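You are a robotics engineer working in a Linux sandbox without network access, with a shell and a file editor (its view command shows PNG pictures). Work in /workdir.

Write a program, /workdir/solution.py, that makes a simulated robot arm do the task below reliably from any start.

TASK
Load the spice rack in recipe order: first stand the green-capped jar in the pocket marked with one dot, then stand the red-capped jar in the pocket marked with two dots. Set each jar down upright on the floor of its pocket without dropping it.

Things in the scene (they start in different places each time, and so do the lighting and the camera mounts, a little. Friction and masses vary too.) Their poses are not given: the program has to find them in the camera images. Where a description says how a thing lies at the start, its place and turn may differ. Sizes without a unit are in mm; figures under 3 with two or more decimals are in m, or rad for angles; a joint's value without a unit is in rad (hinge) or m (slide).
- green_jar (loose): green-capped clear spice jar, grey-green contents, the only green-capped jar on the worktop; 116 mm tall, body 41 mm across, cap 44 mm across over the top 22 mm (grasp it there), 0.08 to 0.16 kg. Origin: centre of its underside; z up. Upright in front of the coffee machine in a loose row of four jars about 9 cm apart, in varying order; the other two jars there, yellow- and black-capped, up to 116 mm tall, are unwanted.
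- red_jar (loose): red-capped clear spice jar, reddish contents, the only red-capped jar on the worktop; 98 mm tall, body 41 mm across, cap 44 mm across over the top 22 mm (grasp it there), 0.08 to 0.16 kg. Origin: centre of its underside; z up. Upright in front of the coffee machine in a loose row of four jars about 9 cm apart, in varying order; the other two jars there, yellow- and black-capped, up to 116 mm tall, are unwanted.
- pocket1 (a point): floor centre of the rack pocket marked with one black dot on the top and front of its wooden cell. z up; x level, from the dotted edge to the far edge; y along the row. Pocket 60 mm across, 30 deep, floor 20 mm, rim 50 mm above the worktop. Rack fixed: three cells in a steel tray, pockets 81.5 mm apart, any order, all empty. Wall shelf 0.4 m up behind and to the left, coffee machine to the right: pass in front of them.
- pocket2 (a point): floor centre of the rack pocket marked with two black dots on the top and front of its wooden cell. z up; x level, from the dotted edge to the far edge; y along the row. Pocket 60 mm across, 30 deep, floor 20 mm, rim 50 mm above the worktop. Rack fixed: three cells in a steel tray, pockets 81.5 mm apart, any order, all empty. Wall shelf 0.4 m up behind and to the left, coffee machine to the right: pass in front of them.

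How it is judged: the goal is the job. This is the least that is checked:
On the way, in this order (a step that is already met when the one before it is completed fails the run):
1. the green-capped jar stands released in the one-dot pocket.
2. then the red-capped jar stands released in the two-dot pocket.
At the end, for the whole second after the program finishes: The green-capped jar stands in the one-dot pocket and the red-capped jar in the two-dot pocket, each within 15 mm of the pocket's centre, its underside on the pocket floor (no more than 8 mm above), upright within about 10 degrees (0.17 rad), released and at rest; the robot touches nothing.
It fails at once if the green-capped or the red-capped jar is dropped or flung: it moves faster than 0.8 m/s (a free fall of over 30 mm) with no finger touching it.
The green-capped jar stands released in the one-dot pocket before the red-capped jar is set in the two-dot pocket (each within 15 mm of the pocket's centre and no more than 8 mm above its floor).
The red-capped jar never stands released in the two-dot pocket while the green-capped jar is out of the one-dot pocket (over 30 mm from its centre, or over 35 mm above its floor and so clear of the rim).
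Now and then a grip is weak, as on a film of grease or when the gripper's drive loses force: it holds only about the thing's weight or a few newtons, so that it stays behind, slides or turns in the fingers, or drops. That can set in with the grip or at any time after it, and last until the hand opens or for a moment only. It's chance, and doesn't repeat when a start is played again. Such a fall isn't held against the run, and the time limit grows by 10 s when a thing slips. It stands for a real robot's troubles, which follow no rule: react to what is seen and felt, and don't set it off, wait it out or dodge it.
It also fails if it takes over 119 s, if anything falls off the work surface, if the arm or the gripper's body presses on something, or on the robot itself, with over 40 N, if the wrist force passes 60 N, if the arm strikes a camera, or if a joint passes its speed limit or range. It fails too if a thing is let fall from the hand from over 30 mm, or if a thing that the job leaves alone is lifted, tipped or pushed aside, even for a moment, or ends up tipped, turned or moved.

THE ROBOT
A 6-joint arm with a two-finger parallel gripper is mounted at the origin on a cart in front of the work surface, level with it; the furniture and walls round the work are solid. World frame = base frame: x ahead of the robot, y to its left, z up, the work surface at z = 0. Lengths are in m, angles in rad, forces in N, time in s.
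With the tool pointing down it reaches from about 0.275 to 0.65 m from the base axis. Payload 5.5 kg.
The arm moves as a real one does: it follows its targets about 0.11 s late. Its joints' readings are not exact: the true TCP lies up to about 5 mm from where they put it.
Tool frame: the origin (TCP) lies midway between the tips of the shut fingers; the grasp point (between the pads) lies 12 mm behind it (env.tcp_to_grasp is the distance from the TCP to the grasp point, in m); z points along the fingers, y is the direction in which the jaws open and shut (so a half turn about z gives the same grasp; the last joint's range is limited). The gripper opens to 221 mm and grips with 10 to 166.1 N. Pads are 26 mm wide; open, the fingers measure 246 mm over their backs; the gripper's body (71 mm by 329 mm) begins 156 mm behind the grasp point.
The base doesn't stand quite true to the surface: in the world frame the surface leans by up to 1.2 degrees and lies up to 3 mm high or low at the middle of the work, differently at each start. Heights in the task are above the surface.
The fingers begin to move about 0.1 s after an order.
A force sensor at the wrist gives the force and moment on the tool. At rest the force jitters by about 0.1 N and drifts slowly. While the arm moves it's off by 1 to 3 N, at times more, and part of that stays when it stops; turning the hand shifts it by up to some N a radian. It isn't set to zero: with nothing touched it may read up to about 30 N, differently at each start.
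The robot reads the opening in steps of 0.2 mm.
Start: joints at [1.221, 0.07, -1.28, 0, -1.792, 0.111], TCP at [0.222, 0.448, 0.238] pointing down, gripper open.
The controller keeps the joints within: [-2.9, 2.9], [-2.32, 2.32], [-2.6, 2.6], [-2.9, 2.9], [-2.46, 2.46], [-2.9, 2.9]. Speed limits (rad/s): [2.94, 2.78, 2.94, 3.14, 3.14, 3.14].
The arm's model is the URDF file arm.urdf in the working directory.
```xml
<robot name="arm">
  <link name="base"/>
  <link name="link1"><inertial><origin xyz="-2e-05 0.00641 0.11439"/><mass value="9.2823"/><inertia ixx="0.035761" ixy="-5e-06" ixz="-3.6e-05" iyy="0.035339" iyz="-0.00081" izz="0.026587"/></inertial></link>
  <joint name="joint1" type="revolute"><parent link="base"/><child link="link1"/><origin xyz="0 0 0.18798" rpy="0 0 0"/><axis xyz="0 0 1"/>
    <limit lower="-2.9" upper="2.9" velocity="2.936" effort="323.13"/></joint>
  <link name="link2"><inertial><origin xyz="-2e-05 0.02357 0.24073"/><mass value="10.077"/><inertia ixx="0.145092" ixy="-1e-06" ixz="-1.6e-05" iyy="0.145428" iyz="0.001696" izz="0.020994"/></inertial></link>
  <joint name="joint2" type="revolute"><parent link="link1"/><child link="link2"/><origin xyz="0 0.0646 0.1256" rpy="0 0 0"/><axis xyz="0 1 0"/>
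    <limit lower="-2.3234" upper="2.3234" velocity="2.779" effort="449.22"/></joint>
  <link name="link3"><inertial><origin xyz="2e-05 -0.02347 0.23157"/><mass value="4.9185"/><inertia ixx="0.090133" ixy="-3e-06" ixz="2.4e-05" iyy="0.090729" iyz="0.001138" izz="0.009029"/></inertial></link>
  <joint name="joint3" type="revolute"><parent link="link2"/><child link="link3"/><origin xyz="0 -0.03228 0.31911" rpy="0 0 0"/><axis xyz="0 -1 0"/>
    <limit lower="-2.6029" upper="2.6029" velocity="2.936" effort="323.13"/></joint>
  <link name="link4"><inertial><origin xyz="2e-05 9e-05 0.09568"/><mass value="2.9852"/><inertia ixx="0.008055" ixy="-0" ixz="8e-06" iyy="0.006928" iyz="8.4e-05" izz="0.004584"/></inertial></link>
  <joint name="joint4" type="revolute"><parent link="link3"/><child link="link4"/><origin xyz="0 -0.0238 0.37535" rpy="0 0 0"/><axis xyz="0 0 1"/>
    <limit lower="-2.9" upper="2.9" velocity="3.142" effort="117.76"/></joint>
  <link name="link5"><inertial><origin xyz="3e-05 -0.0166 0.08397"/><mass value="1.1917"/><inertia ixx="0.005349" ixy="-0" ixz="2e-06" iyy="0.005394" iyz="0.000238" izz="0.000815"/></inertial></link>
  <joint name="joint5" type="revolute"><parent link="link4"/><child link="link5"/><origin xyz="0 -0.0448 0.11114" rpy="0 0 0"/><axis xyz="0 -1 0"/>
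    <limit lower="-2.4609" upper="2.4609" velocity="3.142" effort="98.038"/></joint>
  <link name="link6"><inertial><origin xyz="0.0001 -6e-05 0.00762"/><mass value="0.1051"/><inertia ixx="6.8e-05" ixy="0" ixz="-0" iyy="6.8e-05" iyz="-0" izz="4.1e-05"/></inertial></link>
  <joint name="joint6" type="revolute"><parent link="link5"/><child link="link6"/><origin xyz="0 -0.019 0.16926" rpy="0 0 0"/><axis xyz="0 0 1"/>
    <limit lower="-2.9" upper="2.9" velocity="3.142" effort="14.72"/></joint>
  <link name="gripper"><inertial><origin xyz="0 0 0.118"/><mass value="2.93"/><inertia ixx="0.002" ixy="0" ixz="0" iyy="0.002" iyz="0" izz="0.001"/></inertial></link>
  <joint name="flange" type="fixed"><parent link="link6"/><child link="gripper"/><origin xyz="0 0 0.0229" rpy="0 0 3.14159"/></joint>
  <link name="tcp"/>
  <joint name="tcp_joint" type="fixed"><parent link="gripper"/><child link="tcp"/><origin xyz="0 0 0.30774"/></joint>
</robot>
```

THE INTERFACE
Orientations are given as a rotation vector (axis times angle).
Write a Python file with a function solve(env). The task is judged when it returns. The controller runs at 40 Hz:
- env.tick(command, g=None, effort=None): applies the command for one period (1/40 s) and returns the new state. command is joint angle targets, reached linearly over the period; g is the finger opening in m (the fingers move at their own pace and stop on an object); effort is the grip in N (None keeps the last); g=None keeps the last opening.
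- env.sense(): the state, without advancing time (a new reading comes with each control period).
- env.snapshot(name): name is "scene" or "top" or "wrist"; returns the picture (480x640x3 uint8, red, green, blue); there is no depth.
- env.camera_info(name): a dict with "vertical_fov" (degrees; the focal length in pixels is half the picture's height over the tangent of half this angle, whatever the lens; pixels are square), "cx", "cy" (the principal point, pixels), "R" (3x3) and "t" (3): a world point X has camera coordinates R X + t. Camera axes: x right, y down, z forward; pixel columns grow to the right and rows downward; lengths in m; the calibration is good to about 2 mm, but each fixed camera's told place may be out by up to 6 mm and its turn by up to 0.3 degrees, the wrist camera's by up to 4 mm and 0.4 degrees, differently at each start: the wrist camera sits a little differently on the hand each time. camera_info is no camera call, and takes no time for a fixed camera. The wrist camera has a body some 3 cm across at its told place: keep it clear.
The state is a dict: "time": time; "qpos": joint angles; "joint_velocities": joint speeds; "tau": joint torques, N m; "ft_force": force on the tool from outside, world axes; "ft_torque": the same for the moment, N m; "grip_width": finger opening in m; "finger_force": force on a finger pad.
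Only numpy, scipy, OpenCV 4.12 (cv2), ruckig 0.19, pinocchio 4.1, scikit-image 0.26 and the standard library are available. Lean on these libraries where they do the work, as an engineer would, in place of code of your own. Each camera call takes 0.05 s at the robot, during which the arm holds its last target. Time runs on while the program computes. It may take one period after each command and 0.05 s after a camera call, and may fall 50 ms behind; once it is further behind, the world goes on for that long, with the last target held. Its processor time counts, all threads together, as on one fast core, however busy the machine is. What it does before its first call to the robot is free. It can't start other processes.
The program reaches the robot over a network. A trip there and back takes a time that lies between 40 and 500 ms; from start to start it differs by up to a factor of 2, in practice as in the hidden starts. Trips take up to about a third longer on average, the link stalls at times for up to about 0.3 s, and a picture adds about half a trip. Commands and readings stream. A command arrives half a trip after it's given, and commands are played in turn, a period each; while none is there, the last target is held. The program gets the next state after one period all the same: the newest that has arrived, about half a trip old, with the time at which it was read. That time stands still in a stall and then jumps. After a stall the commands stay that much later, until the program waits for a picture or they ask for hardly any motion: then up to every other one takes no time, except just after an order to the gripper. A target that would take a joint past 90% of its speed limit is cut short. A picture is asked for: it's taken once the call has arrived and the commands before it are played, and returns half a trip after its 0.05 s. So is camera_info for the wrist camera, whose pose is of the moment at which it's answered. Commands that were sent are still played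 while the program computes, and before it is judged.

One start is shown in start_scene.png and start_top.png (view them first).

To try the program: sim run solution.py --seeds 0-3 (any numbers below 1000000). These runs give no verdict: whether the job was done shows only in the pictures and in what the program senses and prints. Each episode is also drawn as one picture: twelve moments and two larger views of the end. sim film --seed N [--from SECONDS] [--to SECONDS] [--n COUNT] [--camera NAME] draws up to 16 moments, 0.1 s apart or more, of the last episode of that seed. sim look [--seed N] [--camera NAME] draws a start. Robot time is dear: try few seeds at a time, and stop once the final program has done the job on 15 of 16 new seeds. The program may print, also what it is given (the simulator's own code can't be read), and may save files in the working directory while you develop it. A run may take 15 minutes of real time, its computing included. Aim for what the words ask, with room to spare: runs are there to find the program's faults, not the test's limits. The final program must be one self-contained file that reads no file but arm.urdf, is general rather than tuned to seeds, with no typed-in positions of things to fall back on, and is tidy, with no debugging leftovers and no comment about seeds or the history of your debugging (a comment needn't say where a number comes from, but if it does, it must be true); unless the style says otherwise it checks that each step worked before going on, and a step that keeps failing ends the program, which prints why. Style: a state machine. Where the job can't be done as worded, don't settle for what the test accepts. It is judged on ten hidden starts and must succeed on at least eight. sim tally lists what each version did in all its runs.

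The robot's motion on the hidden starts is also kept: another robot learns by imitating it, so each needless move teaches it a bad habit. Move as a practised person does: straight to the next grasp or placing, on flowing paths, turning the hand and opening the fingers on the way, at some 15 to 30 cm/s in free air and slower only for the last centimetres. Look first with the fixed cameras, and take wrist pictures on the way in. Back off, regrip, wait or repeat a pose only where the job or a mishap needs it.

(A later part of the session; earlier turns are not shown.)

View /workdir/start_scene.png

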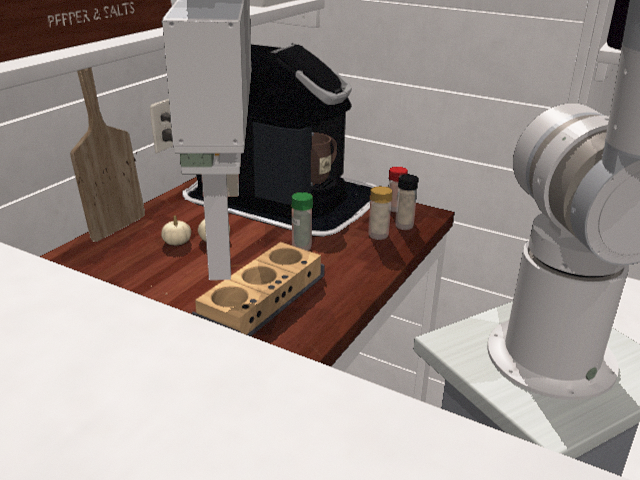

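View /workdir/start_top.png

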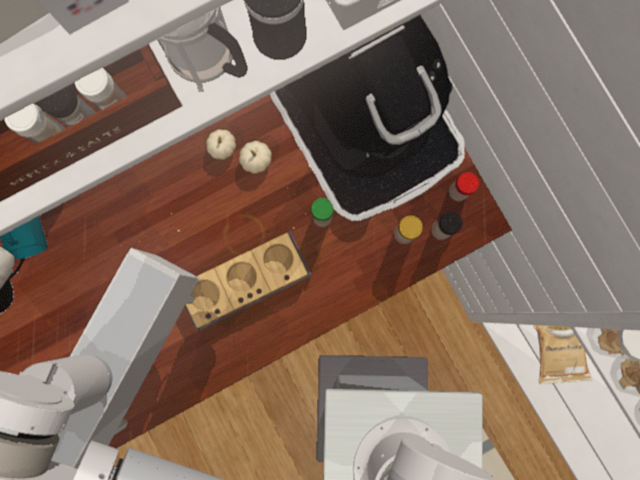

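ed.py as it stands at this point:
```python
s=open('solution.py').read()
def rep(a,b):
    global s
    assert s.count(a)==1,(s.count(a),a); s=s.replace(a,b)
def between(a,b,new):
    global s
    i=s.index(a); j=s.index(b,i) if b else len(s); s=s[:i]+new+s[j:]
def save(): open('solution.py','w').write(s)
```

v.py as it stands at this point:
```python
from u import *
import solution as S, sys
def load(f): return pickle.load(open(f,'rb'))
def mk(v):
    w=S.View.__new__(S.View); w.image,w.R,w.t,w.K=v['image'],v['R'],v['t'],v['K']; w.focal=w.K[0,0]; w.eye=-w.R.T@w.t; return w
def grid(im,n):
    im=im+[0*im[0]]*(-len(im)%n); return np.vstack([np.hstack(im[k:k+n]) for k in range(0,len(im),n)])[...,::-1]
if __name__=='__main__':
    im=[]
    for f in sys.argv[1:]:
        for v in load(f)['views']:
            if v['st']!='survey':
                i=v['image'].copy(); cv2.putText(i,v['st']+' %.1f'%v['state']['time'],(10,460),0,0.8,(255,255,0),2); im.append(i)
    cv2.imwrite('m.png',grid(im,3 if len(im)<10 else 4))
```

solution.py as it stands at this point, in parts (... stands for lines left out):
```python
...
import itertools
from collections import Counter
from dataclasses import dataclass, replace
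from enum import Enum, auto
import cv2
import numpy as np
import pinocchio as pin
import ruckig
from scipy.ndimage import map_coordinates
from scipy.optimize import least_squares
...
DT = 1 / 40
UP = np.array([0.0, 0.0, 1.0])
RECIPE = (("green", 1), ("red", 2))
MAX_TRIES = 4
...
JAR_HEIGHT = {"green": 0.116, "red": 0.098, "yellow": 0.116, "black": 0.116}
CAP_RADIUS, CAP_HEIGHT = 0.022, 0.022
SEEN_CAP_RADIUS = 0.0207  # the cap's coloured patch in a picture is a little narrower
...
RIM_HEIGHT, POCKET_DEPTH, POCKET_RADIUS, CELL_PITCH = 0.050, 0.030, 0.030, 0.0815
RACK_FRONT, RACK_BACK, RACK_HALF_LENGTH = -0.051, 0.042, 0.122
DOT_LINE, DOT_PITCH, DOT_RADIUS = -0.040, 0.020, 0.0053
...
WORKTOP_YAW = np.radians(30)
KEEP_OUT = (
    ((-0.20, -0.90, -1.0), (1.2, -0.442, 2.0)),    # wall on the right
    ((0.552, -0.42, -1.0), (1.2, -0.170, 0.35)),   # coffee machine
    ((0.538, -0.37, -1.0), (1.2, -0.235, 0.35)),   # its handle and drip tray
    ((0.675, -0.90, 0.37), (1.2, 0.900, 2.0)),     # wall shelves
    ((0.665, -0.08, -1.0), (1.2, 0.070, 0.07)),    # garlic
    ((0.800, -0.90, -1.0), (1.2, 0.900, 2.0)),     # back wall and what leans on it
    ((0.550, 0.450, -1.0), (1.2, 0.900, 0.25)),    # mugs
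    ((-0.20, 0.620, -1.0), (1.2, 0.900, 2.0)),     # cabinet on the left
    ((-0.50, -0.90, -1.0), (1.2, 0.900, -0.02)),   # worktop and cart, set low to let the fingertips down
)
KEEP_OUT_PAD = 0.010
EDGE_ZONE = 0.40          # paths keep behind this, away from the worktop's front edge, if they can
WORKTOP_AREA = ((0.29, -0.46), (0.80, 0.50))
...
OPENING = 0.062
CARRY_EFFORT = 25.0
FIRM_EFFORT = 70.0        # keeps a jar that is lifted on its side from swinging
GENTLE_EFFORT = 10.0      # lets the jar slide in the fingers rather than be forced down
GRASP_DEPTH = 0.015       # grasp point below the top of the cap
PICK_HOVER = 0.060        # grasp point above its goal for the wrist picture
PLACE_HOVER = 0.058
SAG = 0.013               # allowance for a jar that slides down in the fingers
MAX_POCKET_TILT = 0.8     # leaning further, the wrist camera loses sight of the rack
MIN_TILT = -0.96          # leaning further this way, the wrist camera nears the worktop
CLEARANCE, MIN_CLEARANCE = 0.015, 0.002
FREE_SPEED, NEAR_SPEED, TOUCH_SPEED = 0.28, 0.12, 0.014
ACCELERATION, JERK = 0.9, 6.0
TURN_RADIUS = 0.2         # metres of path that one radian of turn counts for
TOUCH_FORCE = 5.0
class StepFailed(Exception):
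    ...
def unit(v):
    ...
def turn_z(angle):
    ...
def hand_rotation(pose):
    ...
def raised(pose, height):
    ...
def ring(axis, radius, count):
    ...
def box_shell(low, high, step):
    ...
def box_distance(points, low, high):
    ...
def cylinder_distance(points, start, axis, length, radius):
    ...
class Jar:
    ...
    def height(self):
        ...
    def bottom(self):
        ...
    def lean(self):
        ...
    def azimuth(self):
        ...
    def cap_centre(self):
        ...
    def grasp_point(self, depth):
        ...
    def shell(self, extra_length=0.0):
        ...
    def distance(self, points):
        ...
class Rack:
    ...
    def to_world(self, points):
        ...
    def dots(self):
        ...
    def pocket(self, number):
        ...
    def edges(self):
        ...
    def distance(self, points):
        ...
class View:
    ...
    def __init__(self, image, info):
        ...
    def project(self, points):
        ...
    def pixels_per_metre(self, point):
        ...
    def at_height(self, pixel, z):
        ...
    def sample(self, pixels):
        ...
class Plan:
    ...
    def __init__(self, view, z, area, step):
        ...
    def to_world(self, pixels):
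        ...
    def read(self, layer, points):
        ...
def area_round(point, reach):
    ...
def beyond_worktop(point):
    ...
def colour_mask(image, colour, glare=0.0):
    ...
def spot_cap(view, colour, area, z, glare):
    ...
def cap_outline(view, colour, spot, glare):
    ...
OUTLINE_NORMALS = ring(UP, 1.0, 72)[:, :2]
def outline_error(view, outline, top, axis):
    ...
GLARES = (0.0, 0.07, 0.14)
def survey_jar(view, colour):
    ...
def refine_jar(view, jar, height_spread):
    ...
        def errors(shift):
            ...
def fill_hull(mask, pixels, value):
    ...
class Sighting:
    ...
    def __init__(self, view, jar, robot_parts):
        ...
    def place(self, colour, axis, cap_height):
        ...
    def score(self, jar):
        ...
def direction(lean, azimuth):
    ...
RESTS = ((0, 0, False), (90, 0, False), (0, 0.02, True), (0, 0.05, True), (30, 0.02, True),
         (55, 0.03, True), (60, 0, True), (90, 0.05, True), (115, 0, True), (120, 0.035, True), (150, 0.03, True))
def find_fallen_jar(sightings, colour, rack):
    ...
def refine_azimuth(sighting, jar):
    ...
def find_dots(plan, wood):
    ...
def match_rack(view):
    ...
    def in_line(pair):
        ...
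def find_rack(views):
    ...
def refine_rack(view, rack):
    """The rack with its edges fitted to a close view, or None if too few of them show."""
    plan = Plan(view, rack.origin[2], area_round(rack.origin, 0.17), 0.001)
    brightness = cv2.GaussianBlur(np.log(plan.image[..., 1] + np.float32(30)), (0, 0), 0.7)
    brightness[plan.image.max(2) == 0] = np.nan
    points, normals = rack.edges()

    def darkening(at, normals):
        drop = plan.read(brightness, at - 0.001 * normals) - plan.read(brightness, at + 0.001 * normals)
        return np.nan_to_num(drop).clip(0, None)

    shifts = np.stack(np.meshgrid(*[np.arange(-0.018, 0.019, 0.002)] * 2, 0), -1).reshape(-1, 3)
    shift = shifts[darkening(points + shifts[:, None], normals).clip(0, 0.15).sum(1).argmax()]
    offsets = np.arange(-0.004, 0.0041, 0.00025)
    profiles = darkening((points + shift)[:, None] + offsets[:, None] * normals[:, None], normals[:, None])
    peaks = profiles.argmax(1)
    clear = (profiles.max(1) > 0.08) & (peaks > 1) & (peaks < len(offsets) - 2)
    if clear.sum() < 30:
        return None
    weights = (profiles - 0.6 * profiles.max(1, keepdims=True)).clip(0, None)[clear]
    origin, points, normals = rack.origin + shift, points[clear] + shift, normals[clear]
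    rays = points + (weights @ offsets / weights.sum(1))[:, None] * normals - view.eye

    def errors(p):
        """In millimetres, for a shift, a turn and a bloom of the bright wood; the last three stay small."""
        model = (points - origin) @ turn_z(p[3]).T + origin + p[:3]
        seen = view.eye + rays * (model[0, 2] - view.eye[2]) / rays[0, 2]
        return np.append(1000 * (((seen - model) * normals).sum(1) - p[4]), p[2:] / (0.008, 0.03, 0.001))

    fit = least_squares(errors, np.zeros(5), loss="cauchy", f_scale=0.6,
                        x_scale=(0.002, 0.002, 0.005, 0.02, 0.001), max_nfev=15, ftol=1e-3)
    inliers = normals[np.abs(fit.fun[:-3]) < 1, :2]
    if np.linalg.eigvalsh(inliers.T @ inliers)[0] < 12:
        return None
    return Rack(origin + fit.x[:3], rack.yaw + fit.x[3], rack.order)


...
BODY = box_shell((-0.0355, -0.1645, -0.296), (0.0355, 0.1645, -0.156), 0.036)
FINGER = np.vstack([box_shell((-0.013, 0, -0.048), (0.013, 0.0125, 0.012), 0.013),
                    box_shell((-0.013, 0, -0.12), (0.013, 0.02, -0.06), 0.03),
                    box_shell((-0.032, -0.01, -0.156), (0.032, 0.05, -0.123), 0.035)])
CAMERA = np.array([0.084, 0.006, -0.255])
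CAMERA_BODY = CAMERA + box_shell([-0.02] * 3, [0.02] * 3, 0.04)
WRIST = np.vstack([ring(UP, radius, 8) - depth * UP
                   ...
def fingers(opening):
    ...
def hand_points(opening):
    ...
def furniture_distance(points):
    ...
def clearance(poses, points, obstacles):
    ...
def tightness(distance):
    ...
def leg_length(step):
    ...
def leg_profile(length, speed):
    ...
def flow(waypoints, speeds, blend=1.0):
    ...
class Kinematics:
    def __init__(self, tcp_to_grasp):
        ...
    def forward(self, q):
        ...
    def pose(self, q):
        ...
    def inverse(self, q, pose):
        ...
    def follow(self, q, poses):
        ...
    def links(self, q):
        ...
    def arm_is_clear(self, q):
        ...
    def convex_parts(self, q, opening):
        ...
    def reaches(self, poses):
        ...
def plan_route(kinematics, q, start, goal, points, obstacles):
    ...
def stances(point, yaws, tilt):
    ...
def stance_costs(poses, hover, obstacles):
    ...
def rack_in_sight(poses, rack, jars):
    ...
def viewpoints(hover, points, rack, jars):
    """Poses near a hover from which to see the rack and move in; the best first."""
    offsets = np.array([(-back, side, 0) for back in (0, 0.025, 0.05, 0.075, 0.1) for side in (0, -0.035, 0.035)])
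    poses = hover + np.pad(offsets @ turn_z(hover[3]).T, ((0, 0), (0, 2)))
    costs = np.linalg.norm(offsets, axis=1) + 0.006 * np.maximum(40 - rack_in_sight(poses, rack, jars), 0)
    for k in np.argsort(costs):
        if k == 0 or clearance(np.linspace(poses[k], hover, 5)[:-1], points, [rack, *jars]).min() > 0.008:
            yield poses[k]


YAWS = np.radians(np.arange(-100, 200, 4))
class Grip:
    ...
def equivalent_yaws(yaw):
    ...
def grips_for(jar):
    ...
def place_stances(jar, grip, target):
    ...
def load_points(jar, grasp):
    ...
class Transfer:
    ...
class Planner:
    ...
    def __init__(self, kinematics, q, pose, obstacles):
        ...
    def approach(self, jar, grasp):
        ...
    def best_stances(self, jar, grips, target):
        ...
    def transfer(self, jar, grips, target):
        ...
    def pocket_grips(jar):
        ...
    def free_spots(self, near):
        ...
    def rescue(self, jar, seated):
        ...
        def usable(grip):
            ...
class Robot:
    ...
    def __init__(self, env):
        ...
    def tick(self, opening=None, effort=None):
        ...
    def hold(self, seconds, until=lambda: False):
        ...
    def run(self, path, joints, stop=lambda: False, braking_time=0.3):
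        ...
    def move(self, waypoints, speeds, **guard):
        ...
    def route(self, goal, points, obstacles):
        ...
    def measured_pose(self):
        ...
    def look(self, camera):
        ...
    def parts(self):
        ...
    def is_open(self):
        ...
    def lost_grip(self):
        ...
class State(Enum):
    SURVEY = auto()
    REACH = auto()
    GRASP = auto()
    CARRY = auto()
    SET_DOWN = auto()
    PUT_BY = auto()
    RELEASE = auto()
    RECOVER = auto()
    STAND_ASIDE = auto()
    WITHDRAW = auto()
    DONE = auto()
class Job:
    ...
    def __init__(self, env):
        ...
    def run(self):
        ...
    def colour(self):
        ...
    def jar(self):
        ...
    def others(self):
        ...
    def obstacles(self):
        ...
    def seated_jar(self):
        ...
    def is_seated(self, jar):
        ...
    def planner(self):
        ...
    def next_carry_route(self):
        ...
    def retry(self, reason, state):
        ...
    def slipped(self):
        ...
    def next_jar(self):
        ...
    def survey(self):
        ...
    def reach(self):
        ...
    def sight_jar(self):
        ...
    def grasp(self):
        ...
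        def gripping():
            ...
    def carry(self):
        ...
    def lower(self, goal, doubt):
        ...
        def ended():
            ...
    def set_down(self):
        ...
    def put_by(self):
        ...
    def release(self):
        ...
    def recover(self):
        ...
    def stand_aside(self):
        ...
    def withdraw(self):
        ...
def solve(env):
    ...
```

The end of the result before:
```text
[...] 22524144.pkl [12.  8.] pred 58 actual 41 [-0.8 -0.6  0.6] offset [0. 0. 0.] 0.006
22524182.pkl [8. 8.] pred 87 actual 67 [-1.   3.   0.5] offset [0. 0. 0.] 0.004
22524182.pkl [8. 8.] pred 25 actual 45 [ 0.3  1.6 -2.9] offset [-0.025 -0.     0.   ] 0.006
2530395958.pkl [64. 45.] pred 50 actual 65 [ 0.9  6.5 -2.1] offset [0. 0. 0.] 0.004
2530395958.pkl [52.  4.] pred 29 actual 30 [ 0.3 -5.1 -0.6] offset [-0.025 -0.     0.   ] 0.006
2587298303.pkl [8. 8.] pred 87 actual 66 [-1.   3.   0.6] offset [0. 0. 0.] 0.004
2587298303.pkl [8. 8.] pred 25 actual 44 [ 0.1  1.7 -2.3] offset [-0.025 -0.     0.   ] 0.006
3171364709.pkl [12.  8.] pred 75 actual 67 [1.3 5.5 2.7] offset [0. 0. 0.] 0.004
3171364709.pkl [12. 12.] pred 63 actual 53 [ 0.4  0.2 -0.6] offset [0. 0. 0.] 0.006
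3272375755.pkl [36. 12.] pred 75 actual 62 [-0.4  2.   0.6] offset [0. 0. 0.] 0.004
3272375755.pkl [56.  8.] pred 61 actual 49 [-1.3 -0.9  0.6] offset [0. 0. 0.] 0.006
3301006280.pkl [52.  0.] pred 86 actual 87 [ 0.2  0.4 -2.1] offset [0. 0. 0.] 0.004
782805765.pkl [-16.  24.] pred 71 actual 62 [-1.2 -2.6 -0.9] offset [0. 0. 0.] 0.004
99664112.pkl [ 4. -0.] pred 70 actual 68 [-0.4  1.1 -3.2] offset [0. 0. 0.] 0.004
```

```bash
cd /workdir; python - <<'E'
from ed import *
rep("inliers.T @ inliers)[0] < 12","inliers.T @ inliers)[0] < 18")
rep("0.006 * np.maximum(40 - rack","0.008 * np.maximum(32 - rack")
save()
E
cat solution.py wrap.py > dev.py; sim run dev.py --seeds 30-37 > o1; grep -E "seed [0-9]+:|peaks|Trouble|Giving|Both|data/|rror" o1 | cut -c1-200
```

```bash
cd /workdir; sed -n '/^class Robot/,$p' solution.py; awk 'length>120' solution.py; wc -l solution.py
```

```text
seed 30: ran (22.25 s, 0.28 s of it while the program computed)
  peaks (forces smoothed over 0.04 s; joint_speed as a share of its limit): {'wrist_N': 18.43, 'joint_speed': 0.25}
    Both jars stand in their pockets.
    data/r_791612315.pkl
seed 31: ran (20.76 s, 0.38 s of it while the program computed)
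  peaks (forces smoothed over 0.04 s; joint_speed as a share of its limit): {'wrist_N': 20.68, 'joint_speed': 0.32}
    Both jars stand in their pockets.
    data/r_791394582.pkl
seed 32: ran (21.48 s, 0.42 s of it while the program computed)
  peaks (forces smoothed over 0.04 s; joint_speed as a share of its limit): {'wrist_N': 19.26, 'joint_speed': 0.32}
    Both jars stand in their pockets.
    data/r_2224374178.pkl
seed 33: ran (29.42 s, 0.71 s of it while the program computed)
  peaks (forces smoothed over 0.04 s; joint_speed as a share of its limit): {'wrist_N': 19.91, 'joint_speed': 0.28}
    Trouble: the green jar slipped out of the fingers.
    Both jars stand in their pockets.
    data/r_4176010034.pkl
seed 34: ran (22.63 s, 0.71 s of it while the program computed)
  peaks (forces smoothed over 0.04 s; joint_speed as a share of its limit): {'wrist_N': 20.03, 'joint_speed': 0.26}
    Both jars stand in their pockets.
    data/r_1280048631.pkl
seed 35: ran (22.22 s, 0.47 s of it while the program computed)
  peaks (forces smoothed over 0.04 s; joint_speed as a share of its limit): {'wrist_N': 18.58, 'joint_speed': 0.37}
    Both jars stand in their pockets.
    data/r_559367536.pkl
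seed 36: ran (22.24 s, 0.23 s of it while the program computed)
  peaks (forces smoothed over 0.04 s; joint_speed as a share of its limit): {'wrist_N': 19.52, 'joint_speed': 0.31}
    Both jars stand in their pockets.
    data/r_4065646721.pkl
seed 37: ran (23.75 s, 1.27 s of it while the program computed)
  peaks (forces smoothed over 0.04 s; joint_speed as a share of its limit): {'wrist_N': 20.36, 'joint_speed': 0.32}
    Both jars stand in their pockets.
    data/r_1549692808.pkl
```

```text
class Robot:
    """Streams motion to the arm and takes pictures; q and pose are the last ones ordered."""

    def __init__(self, env):
        self.env = env
        self.kinematics = Kinematics(env.tcp_to_grasp)
        self.state = env.sense()
        self.q = np.array(self.state["qpos"])
        self.pose = self.kinematics.pose(self.q)
        self.home = self.pose
        self.wrist_info = env.camera_info("wrist")
        told = pin.SE3(np.array(self.wrist_info["R"]), np.array(self.wrist_info["t"]))
        self.hand_to_camera = told * self.kinematics.forward(self.q)

    def tick(self, opening=None, effort=None):
        self.state = self.env.tick(self.q, opening, effort)

    def hold(self, seconds, until=lambda: False):
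        """Keeps still for a time; returns whether the condition cut that short."""
        for _ in range(round(seconds / DT)):
            if until():
                return True
            self.tick()
        return False

    def run(self, path, joints, stop=lambda: False, braking_time=0.3):
        """Plays a path, braking along it if the condition is met; returns whether it was."""
        table = np.vstack([np.append(self.pose, self.q), np.hstack([path, joints])])
        load = (np.abs(np.diff(table[:, 5:], axis=0)) / self.kinematics.model.velocityLimit).max() / DT
        rate = full_rate = min(1.0, 0.6 / max(load, 1e-6))
        index, stopped = 0.0, False
        while index < len(path) and rate > 0:
            index = min(index + rate, len(path))
            k = min(int(index), len(path) - 1)
            self.pose, self.q = np.split(table[k] + (index - k) * (table[k + 1] - table[k]), [5])
            self.tick()
            stopped = stopped or stop()
            if stopped:
                rate -= full_rate * DT / braking_time
        return stopped

    def move(self, waypoints, speeds, **guard):
        path = flow([self.pose, *waypoints], speeds)
        joints = self.kinematics.follow(self.q, path)
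        if joints is None:
            raise StepFailed("the arm cannot reach that far")
        return self.run(path, joints, **guard)

    def route(self, goal, points, obstacles):
        return plan_route(self.kinematics, self.q, self.pose, goal, points, obstacles)

    def measured_pose(self):
        return self.kinematics.pose(np.array(self.state["qpos"]))

    def look(self, camera):
        if camera != "wrist":
            return View(self.env.snapshot(camera), self.env.camera_info(camera))
        self.hold(0.125)
        image = self.env.snapshot(camera)
        self.state = self.env.sense()
        world_to_camera = self.hand_to_camera * self.kinematics.forward(np.array(self.state["qpos"])).inverse()
        return View(image, dict(self.wrist_info, R=world_to_camera.rotation, t=world_to_camera.translation))

    def parts(self):
        return self.kinematics.convex_parts(np.array(self.state["qpos"]), self.state["grip_width"])

    def is_open(self):
        return self.state["grip_width"] > OPENING - 0.008

    def lost_grip(self):
        return self.state["grip_width"] < 0.035


# ---------------------------------------------------------------- state machine

class State(Enum):
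    SURVEY = auto()
    REACH = auto()
    GRASP = auto()
    CARRY = auto()
    SET_DOWN = auto()
    PUT_BY = auto()
    RELEASE = auto()
    RECOVER = auto()
    STAND_ASIDE = auto()
    WITHDRAW = auto()
    DONE = auto()


class Job:
    """Each state is a method of the same name that returns the next state."""

    def __init__(self, env):
        self.robot = Robot(env)
        self.todo = list(RECIPE)
        self.jars, self.rack = {}, None
        self.survey_corrected = False
        self.transfer = self.load = self.carry_goals = self.carry_route = None
        self.to_pocket = True
        self.failures = Counter()

    def run(self):
        state = State.SURVEY
        while state is not State.DONE:
            state = getattr(self, state.name.lower())()

    @property
    def colour(self):
        return self.todo[0][0]

    @property
    def jar(self):
        return self.jars[self.colour]

    @property
    def others(self):
        return [jar for jar in self.jars.values() if jar is not self.jar]

    @property
    def obstacles(self):
        return [self.rack, *self.others]

    @property
    def seated_jar(self):
        """The jar as it should end up."""
        return Jar(self.colour, self.rack.pocket(self.todo[0][1]) + self.jar.height * UP, UP)

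    def is_seated(self, jar):
        return jar.lean == 0 and np.abs(jar.top - self.seated_jar.top).max() < 0.016

    @property
    def planner(self):
        return Planner(self.robot.kinematics, self.robot.q, self.robot.pose, self.obstacles)

    def next_carry_route(self):
        routes = (self.robot.route(goal, self.load, self.obstacles) for goal in self.carry_goals)
        return next(filter(None, routes), None)

    def retry(self, reason, state):
        print(f"Trouble: {reason}.")
        self.failures[reason] += 1
        if self.failures[reason] >= MAX_TRIES:
            raise StepFailed(f"{reason}, {MAX_TRIES} times")
        return state

    def slipped(self):
        return self.retry(f"the {self.colour} jar slipped out of the fingers", State.RECOVER)

    def next_jar(self):
        self.todo.pop(0)
        return State.REACH if self.todo else State.WITHDRAW

    def survey(self):
        """Finds the jars and the rack before moving."""
        top, wrist = self.robot.look("top"), self.robot.look("wrist")
        rack = find_rack([top, wrist])
        if rack is None:
            return self.retry("the rack was not found", State.SURVEY)
        self.rack = refine_rack(wrist, rack) or rack
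        self.jars = {colour: survey_jar(top, colour) for colour in JAR_HEIGHT}
        for colour, jar in self.jars.items():
            if jar is None:
                return self.retry(f"the {colour} jar was not found", State.SURVEY)
        return State.REACH

    def reach(self):
        """Brings the hand over the jar, turning it and setting the fingers on the way."""
        planner = self.planner
        plan = planner.transfer(self.jar, planner.pocket_grips(self.jar), self.seated_jar)
        self.to_pocket = plan is not None
        if plan is None and self.jar.lean > 0:
            plan = planner.rescue(self.jar, self.seated_jar)
        if plan is None:
            return self.retry(f"no grasp of the {self.colour} jar keeps the hand clear", State.STAND_ASIDE)
        self.transfer, approach = plan
        self.robot.tick(OPENING)
        self.robot.run(*approach)
        return State.GRASP

    def sight_jar(self):
        """Corrects the jar's pose by a wrist picture; returns whether its cap was there."""
        view, jar = self.robot.look("wrist"), self.jar
        if jar.lean > 0:
            sighting = Sighting(view, jar, self.robot.parts())
            if sighting.centre is None:
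                return False
            jar = refine_azimuth(sighting, jar)
        seen = refine_jar(view, jar, 0.004 if jar.lean == 0 else 0.0005)
        if seen is None or abs(seen.top[2] - jar.top[2]) > 0.025:
            return False
        if not self.survey_corrected:
            # The top camera's error is much the same for all the jars.
            for other in self.others:
                other.top = other.top + (seen.top - jar.top) * (1, 1, 0)
            self.survey_corrected = True
        self.jars[seen.colour] = seen
        return True

    def grasp(self):
        """Lines up on the cap, comes down and closes."""
        robot = self.robot
        if not self.sight_jar():
            return self.retry(f"the {self.colour} cap was not under the hand", State.RECOVER)
        planned = self.transfer.grip
        self.transfer.grasp[:3] = self.jar.grasp_point(planned.depth)
        if self.jar.lean > 0 or stance_costs(self.transfer.grasp[None], PICK_HOVER, self.obstacles)[0] > 0.5:
            grips = [replace(grip, cost=abs(grip.tilt - planned.tilt),
                             yaws=grip.yaws[np.abs(grip.yaws - robot.pose[3]) < 0.45])
                     for grip in grips_for(self.jar)
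                     if abs(grip.tilt - planned.tilt) < 0.15 and grip.depth == planned.depth]
            self.transfer = self.planner.best_stances(self.jar, grips, self.transfer.target)
            if self.transfer is None:
                return self.retry(f"the hand needs another way to the {self.colour} jar", State.REACH)
        speed, effort = (NEAR_SPEED / 2, FIRM_EFFORT) if self.jar.lean > 0 else (NEAR_SPEED, CARRY_EFFORT)
        robot.move([raised(self.transfer.grasp, 0.035), self.transfer.grasp], speed)
        robot.tick(0.0, effort)
        self.load = load_points(self.jar, robot.pose)
        hover = raised(self.transfer.place, PLACE_HOVER)
        self.carry_goals = viewpoints(hover, self.load, self.rack, self.others) if self.to_pocket else iter([hover])
        self.carry_route = self.next_carry_route()

        def gripping():
            return 0.037 < robot.state["grip_width"] < 0.046 and robot.state["finger_force"] > 0.4 * effort

        robot.hold(1.5, until=lambda: gripping() or robot.lost_grip())
        if not gripping():
            return self.retry(f"the fingers did not get a firm hold of the {self.colour} cap", State.RECOVER)
        if self.carry_route is None:
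            return self.retry(f"there is no clear path for the {self.colour} jar", State.RECOVER)
        return State.CARRY

    def carry(self):
        """Takes the jar to just above where it goes, watching the grip."""
        if self.robot.run(*self.carry_route, stop=self.robot.lost_grip):
            return self.slipped()
        return State.SET_DOWN if self.to_pocket else State.PUT_BY

    def lower(self, goal, doubt):
        """Comes straight down to about the goal until the jar touches; returns how far above it that was."""
        robot = self.robot
        rest_force = robot.state["ft_force"][2]
        touch_heights = []

        def ended():
            if robot.state["ft_force"][2] - rest_force > TOUCH_FORCE:
                touch_heights.append(robot.measured_pose()[2] - goal[2])
            return len(touch_heights) > 1 or robot.lost_grip()

        robot.tick(effort=GENTLE_EFFORT)
        waypoints = [raised(goal, POCKET_DEPTH + 0.015), raised(goal, doubt), raised(goal, -doubt - 0.009)]
        if not robot.move(waypoints, [NEAR_SPEED, NEAR_SPEED, TOUCH_SPEED], stop=ended, braking_time=0.05):
            robot.hold(0.6, until=ended)
        return touch_heights[-1] if touch_heights else 0.0

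    def set_down(self):
        """Lines the jar up with its pocket, both seen in one picture, and lowers it to the floor."""
        robot = self.robot
        view = robot.look("wrist")
        hand = robot.measured_pose()[:3]
        held = Jar(self.colour, hand + GRASP_DEPTH * UP, UP)
        held = refine_jar(view, held, 0.008) or held
        if robot.lost_grip():
            return self.slipped()
        rack = refine_rack(view, self.rack)
        if rack is None:
            self.carry_route = self.next_carry_route()
            if self.carry_route is None:
                raise StepFailed("the wrist camera cannot get a view of the rack")
            return self.retry("too little of the rack was in sight", State.CARRY)
        self.rack = rack
        hover_height = robot.pose[2]
        touch_height = self.lower(robot.pose + np.append(self.seated_jar.top - held.top, (0, 0)), 0.005)
        if robot.lost_grip():
            return self.slipped()
        if touch_height > POCKET_DEPTH / 2:
            robot.move([raised(robot.pose, hover_height - robot.pose[2])], NEAR_SPEED)
            return self.retry(f"the {self.colour} jar caught on the rim", State.SET_DOWN)
        return State.RELEASE

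    def put_by(self):
        """Puts a jar that had fallen on a free patch of the worktop, to be taken again."""
        robot = self.robot
        robot.hold(0.5)
        self.lower(self.transfer.place, 0.012)
        if robot.lost_grip():
            return self.slipped()
        robot.tick(OPENING)
        if not robot.hold(1.5, until=robot.is_open):
            return self.retry("the fingers did not open", State.RECOVER)
        self.jars[self.colour] = self.transfer.target
        return State.REACH

    def release(self):
        """Lets go, and checks that the jar stands on the pocket's floor."""
        robot = self.robot
        robot.tick(OPENING)
        robot.hold(0.15)
        seen = refine_jar(robot.look("wrist"), self.seated_jar, 0.008)
        if not robot.hold(1.5, until=robot.is_open):
            return self.retry("the fingers did not open", State.RELEASE)
        if seen is None or not self.is_seated(seen):
            return self.retry(f"the {self.colour} jar is not standing in its pocket", State.RECOVER)
        self.jars[seen.colour] = seen
        return self.next_jar()

    def recover(self):
        """Opens the hand and finds where the jar has come to rest."""
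        robot = self.robot
        robot.tick(OPENING)
        robot.hold(0.5)
        views = [robot.look(camera) for camera in ("wrist", "top", "scene")]
        sightings = [Sighting(view, self.jar, robot.parts()) for view in views]
        jar = find_fallen_jar([s for s in sightings if s.centre is not None], self.colour, self.rack)
        if jar is None:
            return self.retry(f"the {self.colour} jar is not in sight", State.STAND_ASIDE)
        self.jars[self.colour] = jar
        return self.next_jar() if self.is_seated(jar) else State.REACH

    def stand_aside(self):
        """Clears the cameras' view: back to the start, or over to the right if already there."""
        robot = self.robot
        goal = robot.home
        if leg_length(goal - robot.pose) < 0.05:
            goal = np.append(turn_z(-0.9) @ goal[:3], goal[3:] - (0.6, 0))
        route = robot.route(goal, hand_points(OPENING), self.obstacles)
        if route is None:
            raise StepFailed("there is no clear path out of the cameras' way")
        robot.run(*route)
        return State.RECOVER

    def withdraw(self):
        """Lifts the hand clear of the last jar."""
        self.robot.move([raised(self.robot.pose, PLACE_HOVER)], FREE_SPEED)
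        return State.DONE


def solve(env):
    try:
        Job(env).run()
    except StepFailed as reason:
        print(f"Giving up: {reason}.")
    else:
        print("Both jars stand in their pockets.")
1235 solution.py
```

```bash
cd /workdir; grep -nE "^(def|class) " solution.py | awk '{printf "%s %s; ",$1,$2}' | sed 's/(\S*//g'; echo; cat > st.py <<'E'
from v import *
k=S.Kinematics(.0115)
for f in sys.argv[1:]:
    L=load(f); V=L['views']; St=L['states']+[('end',len(L['ticks']),L['ticks'][-1][2]['time'])]; f0=L['ticks'][0][2]['ft_force']
    rack=S.find_rack([mk(x) for x in V[:2]]); rack=S.refine_rack(mk(V[1]),rack) or rack; n=0; out=[]
    for j,(name,a,t) in enumerate(St):
        if name=='release':
            c,num=S.RECIPE[n]; n+=1
            v=[v for v in V if v['st']=='set_down' and v['state']['time']<t][-1]; r=[v for v in V if v['st']=='release' and v['state']['time']>t][0]
            rack=S.refine_rack(mk(v),rack); hand=v['mpose'][:3]; held=S.refine_jar(mk(v),S.Jar(c,hand+.015*S.UP,S.UP),.008)
            T=[s for p,q,s in L['ticks'][St[j-1][1]+6:a+6] if s['ft_force'][2]-v['state']['ft_force'][2]>6]
            e=T and round(1e3*(k.pose(T[0]['qpos'])[2]-(hand[2]+rack.pocket(1)[2]-held.bottom[2])),1)
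            seen=S.refine_jar(mk(r),S.Jar(c,rack.pocket(num)+held.height*S.UP,S.UP),.008)
            out.append(f"{c} tilt {np.degrees(v['pose'][4]):.0f} touch {e} seat {(1e3*(seen.bottom-rack.pocket(num))).round(1)}")
    P=np.array([p for p,q,s in L['ticks']]); sp=np.linalg.norm(np.diff(P[:,:3],axis=0),axis=1)*40
    print(f[7:11],*out,'vmax %.2f amax %.1f zmax %.2f'%(sp.max(),np.percentile(np.linalg.norm(np.diff(P[:,:3],2,axis=0),axis=1),100)*1600,P[40:,2].max()),sep=' | ')
E
python st.py $(grep -o 'data/r_[0-9]*.pkl' o1); sed -n '/seed 33:/,/seed 34:/p;/seed 37:/,$p' o1 | cut -c1-120; cat > ends.py <<'E'
import cv2,numpy as np,re,sys
F=re.findall(r'/workdir/pics/film\S+png',open(sys.argv[1]).read()); im=[cv2.resize(cv2.imread(f)[675:],None,fx=.8,fy=.8) for f in F]
im+=[0*im[0]]*(len(im)%2); cv2.imwrite('m.png',np.vstack([np.hstack(im[k:k+2]) for k in range(0,len(im),2)]))
E
python ends.py o1
```

View /workdir/m.png

```text
71:class StepFailed 77:def unit 81:def turn_z 86:def hand_rotation 94:def raised 98:def ring 104:def box_shell 110:def box_distance 116:def cylinder_distance 125:class Jar:; 163:class Rack:; 202:class View:; 227:class Plan:; 248:def area_round 253:def beyond_worktop 257:def colour_mask 277:def spot_cap 288:def cap_outline 311:def outline_error 322:def survey_jar 331:def refine_jar 349:def fill_hull 353:class Sighting:; 399:def direction 408:def find_fallen_jar 430:def refine_azimuth 436:def find_dots 451:def match_rack 483:def find_rack 493:def refine_rack 543:def fingers 548:def hand_points 552:def furniture_distance 557:def clearance 567:def tightness 572:def leg_length 576:def leg_profile 588:def flow 603:class Kinematics:; 675:def plan_route 705:def stances 709:def stance_costs 722:def rack_in_sight 741:def viewpoints 755:class Grip:; 764:def equivalent_yaws 769:def grips_for 783:def place_stances 792:def load_points 798:class Transfer:; 806:class Planner:; 893:class Robot:; 968:class State 982:class Job:; 1229:def solve 
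7916 | green tilt -0 touch 0.8 seat [ 1.3  0.6 -0.9] | red tilt 8 touch 1.4 seat [1.  0.2 2.1] | vmax 0.28 amax 1.2 zmax 0.22
7913 | green tilt 4 touch 2.2 seat [-0.6  1.4 -0. ] | red tilt 24 touch -0.6 seat [ 0.2 -0.1 -2.6] | vmax 0.28 amax 1.2 zmax 0.21
2224 | green tilt 4 touch 2.3 seat [0.1 0.8 0.5] | red tilt 12 touch 0.9 seat [0.8 1.4 1.8] | vmax 0.28 amax 1.3 zmax 0.21
4176 | green tilt 8 touch -2.5 seat [ 0.6 -0.  -3. ] | red tilt 0 touch 0.4 seat [ 1.8 -0.1 -1.6] | vmax 0.28 amax 1.4 zmax 0.25
1280 | green tilt -0 touch 0.7 seat [ 1.6 -1.  -1.8] | red tilt 12 touch 0.9 seat [-0.2  1.8  1.8] | vmax 0.28 amax 1.3 zmax 0.27
5593 | green tilt 16 touch 3.6 seat [0.7 0.5 3.3] | red tilt 0 touch -1.5 seat [-1.3  1.6 -1.7] | vmax 0.28 amax 1.3 zmax 0.23
4065 | green tilt 4 touch 1.8 seat [ 1.5  0.3 -0. ] | red tilt 0 touch -0.2 seat [ 0.3  0.8 -1.3] | vmax 0.28 amax 1.2 zmax 0.22
1549 | green tilt 8 touch 1.6 seat [1.6 0.8 2.2] | red tilt 24 touch 3.2 seat [-1.   2.2 -0.5] | vmax 0.28 amax 1.3 zmax 0.26
seed 33: ran (29.42 s, 0.71 s of it while the program computed)
  peaks (forces smoothed over 0.04 s; joint_speed as a share of its limit): {'wrist_N': 19.91, 'joint_speed': 0.28}
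  printed:
      1.1 survey    pose [0.2222 0.4476 0.2494] [64. -0.] w 0.2211 ff 0.0 fz 7.8 [0.5007 0.0327 0.116 ] 
      3.7 reach     pose [0.5007 0.0327 0.161 ] [52. 12.] w 0.0620 ff 0.0 fz 6.8 [0.5007 0.0327 0.116 ] 
      5.8 grasp     pose [0.4995 0.0387 0.1014] [52. 12.] w 0.0432 ff 25.0 fz 11.7 [0.4995 0.0387 0.1164] 
    Trouble: the green jar slipped out of the fingers.
      6.8 carry     pose [0.4888 0.0684 0.2447] [52. 12.] w 0.0005 ff 0.0 fz 9.7 [0.4995 0.0387 0.1164] 
      8.0 recover   pose [0.4888 0.0684 0.2447] [52. 12.] w 0.0618 ff 0.0 fz 7.6 [0.4941 0.0398 0.116 ] 
      9.9 reach     pose [0.4941 0.0398 0.161 ] [48.  8.] w 0.0620 ff 0.0 fz 7.6 [0.4941 0.0398 0.116 ] 
     11.9 grasp     pose [0.4977 0.0393 0.1007] [48.  8.] w 0.0432 ff 25.0 fz 8.4 [0.4977 0.0393 0.1157] 
     14.3 carry     pose [0.4089 0.2914 0.1755] [48.  8.] w 0.0432 ff 25.0 fz 6.2 [0.4977 0.0393 0.1157] 
     16.6 set_down  pose [0.41   0.2931 0.1136] [48.  8.] w 0.0435 ff 10.0 fz 24.4 [0.4977 0.0393 0.1157] [0.4109 0.2946
     17.4 release   pose [0.41   0.2931 0.1136] [48.  8.] w 0.0620 ff 0.0 fz 7.7 [ 0.4646 -0.0369  0.098 ] 
     19.6 reach     pose [ 0.4646 -0.0369  0.143 ] [68.  0.] w 0.0620 ff 0.0 fz 8.1 [ 0.4646 -0.0369  0.098 ] 
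     21.6 grasp     pose [ 0.4637 -0.0346  0.0878] [68.  0.] w 0.0435 ff 24.9 fz 9.7 [ 0.4637 -0.0346  0.1028] 
     24.2 carry     pose [0.3737 0.3671 0.163 ] [68.  0.] w 0.0435 ff 25.0 fz 6.5 [ 0.4637 -0.0346  0.1028] 
     26.4 set_down  pose [0.3725 0.3661 0.0998] [68.  0.] w 0.0437 ff 10.0 fz 27.6 [ 0.4637 -0.0346  0.1028] [0.3707 0.3
     27.2 release   pose [0.3725 0.3661 0.0998] [68.  0.] w 0.0620 ff 0.0 fz 7.9 None 
     27.9 withdraw  pose [0.3725 0.3661 0.1578] [68.  0.] w 0.0620 ff 0.0 fz 7.1 None 
    Both jars stand in their pockets.
    data/r_4176010034.pkl
seed 34: ran (22.63 s, 0.71 s of it while the program computed)
seed 37: ran (23.75 s, 1.27 s of it while the program computed)
  peaks (forces smoothed over 0.04 s; joint_speed as a share of its limit): {'wrist_N': 20.36, 'joint_speed': 0.32}
  printed:
      1.1 survey    pose [0.2222 0.4476 0.2494] [64. -0.] w 0.2211 ff 0.0 fz -7.2 [0.4897 0.0079 0.116 ] 
      3.7 reach     pose [0.4897 0.0079 0.161 ] [44.  8.] w 0.0620 ff 0.0 fz -6.7 [0.4897 0.0079 0.116 ] 
      5.7 grasp     pose [0.4827 0.0093 0.0993] [44.  8.] w 0.0432 ff 25.4 fz -7.0 [0.4827 0.0093 0.1143] 
      8.0 carry     pose [0.3578 0.2473 0.1705] [44.  8.] w 0.0432 ff 25.0 fz -5.7 [0.4827 0.0093 0.1143] 
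     10.1 set_down  pose [0.3583 0.2494 0.1086] [44.  8.] w 0.0435 ff 10.0 fz 12.5 [0.4827 0.0093 0.1143] [0.3568 0.2502
     10.8 release   pose [0.3583 0.2494 0.1086] [44.  8.] w 0.0620 ff 0.0 fz -7.2 [ 0.5114 -0.0965  0.098 ] 
     13.8 reach     pose [ 0.5114 -0.0965  0.143 ] [-24.  24.] w 0.0620 ff 0.0 fz -7.7 [ 0.5114 -0.0965  0.098 ] 
     15.8 grasp     pose [ 0.5112 -0.0978  0.0847] [-24.  24.] w 0.0432 ff 25.0 fz -7.5 [ 0.5112 -0.0978  0.0997] 
     19.0 carry     pose [0.3111 0.3177 0.1549] [-24.  24.] w 0.0432 ff 25.0 fz -8.9 [ 0.5112 -0.0978  0.0997] 
     20.8 set_down  pose [0.3133 0.3133 0.0983] [-24.  24.] w 0.0435 ff 10.0 fz -1.2 [ 0.5112 -0.0978  0.0997] [0.3144 0
     21.5 release   pose [0.3133 0.3133 0.0983] [-24.  24.] w 0.0620 ff 0.0 fz -7.2 None 
     22.2 withdraw  pose [0.3133 0.3133 0.1563] [-24.  24.] w 0.0620 ff 0.0 fz -7.7 None 
    Both jars stand in their pockets.
    data/r_1549692808.pkl
seed 30 drawn, picture: /workdir/pics/film_42_30.png
seed 31 drawn, picture: /workdir/pics/film_42_31.png
seed 32 drawn, picture: /workdir/pics/film_42_32.png
seed 33 drawn, picture: /workdir/pics/film_42_33.png
seed 34 drawn, picture: /workdir/pics/film_42_34.png
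seed 35 drawn, picture: /workdir/pics/film_42_35.png
seed 36 drawn, picture: /workdir/pics/film_42_36.png
seed 37 drawn, picture: /workdir/pics/film_42_37.png
8 run
```

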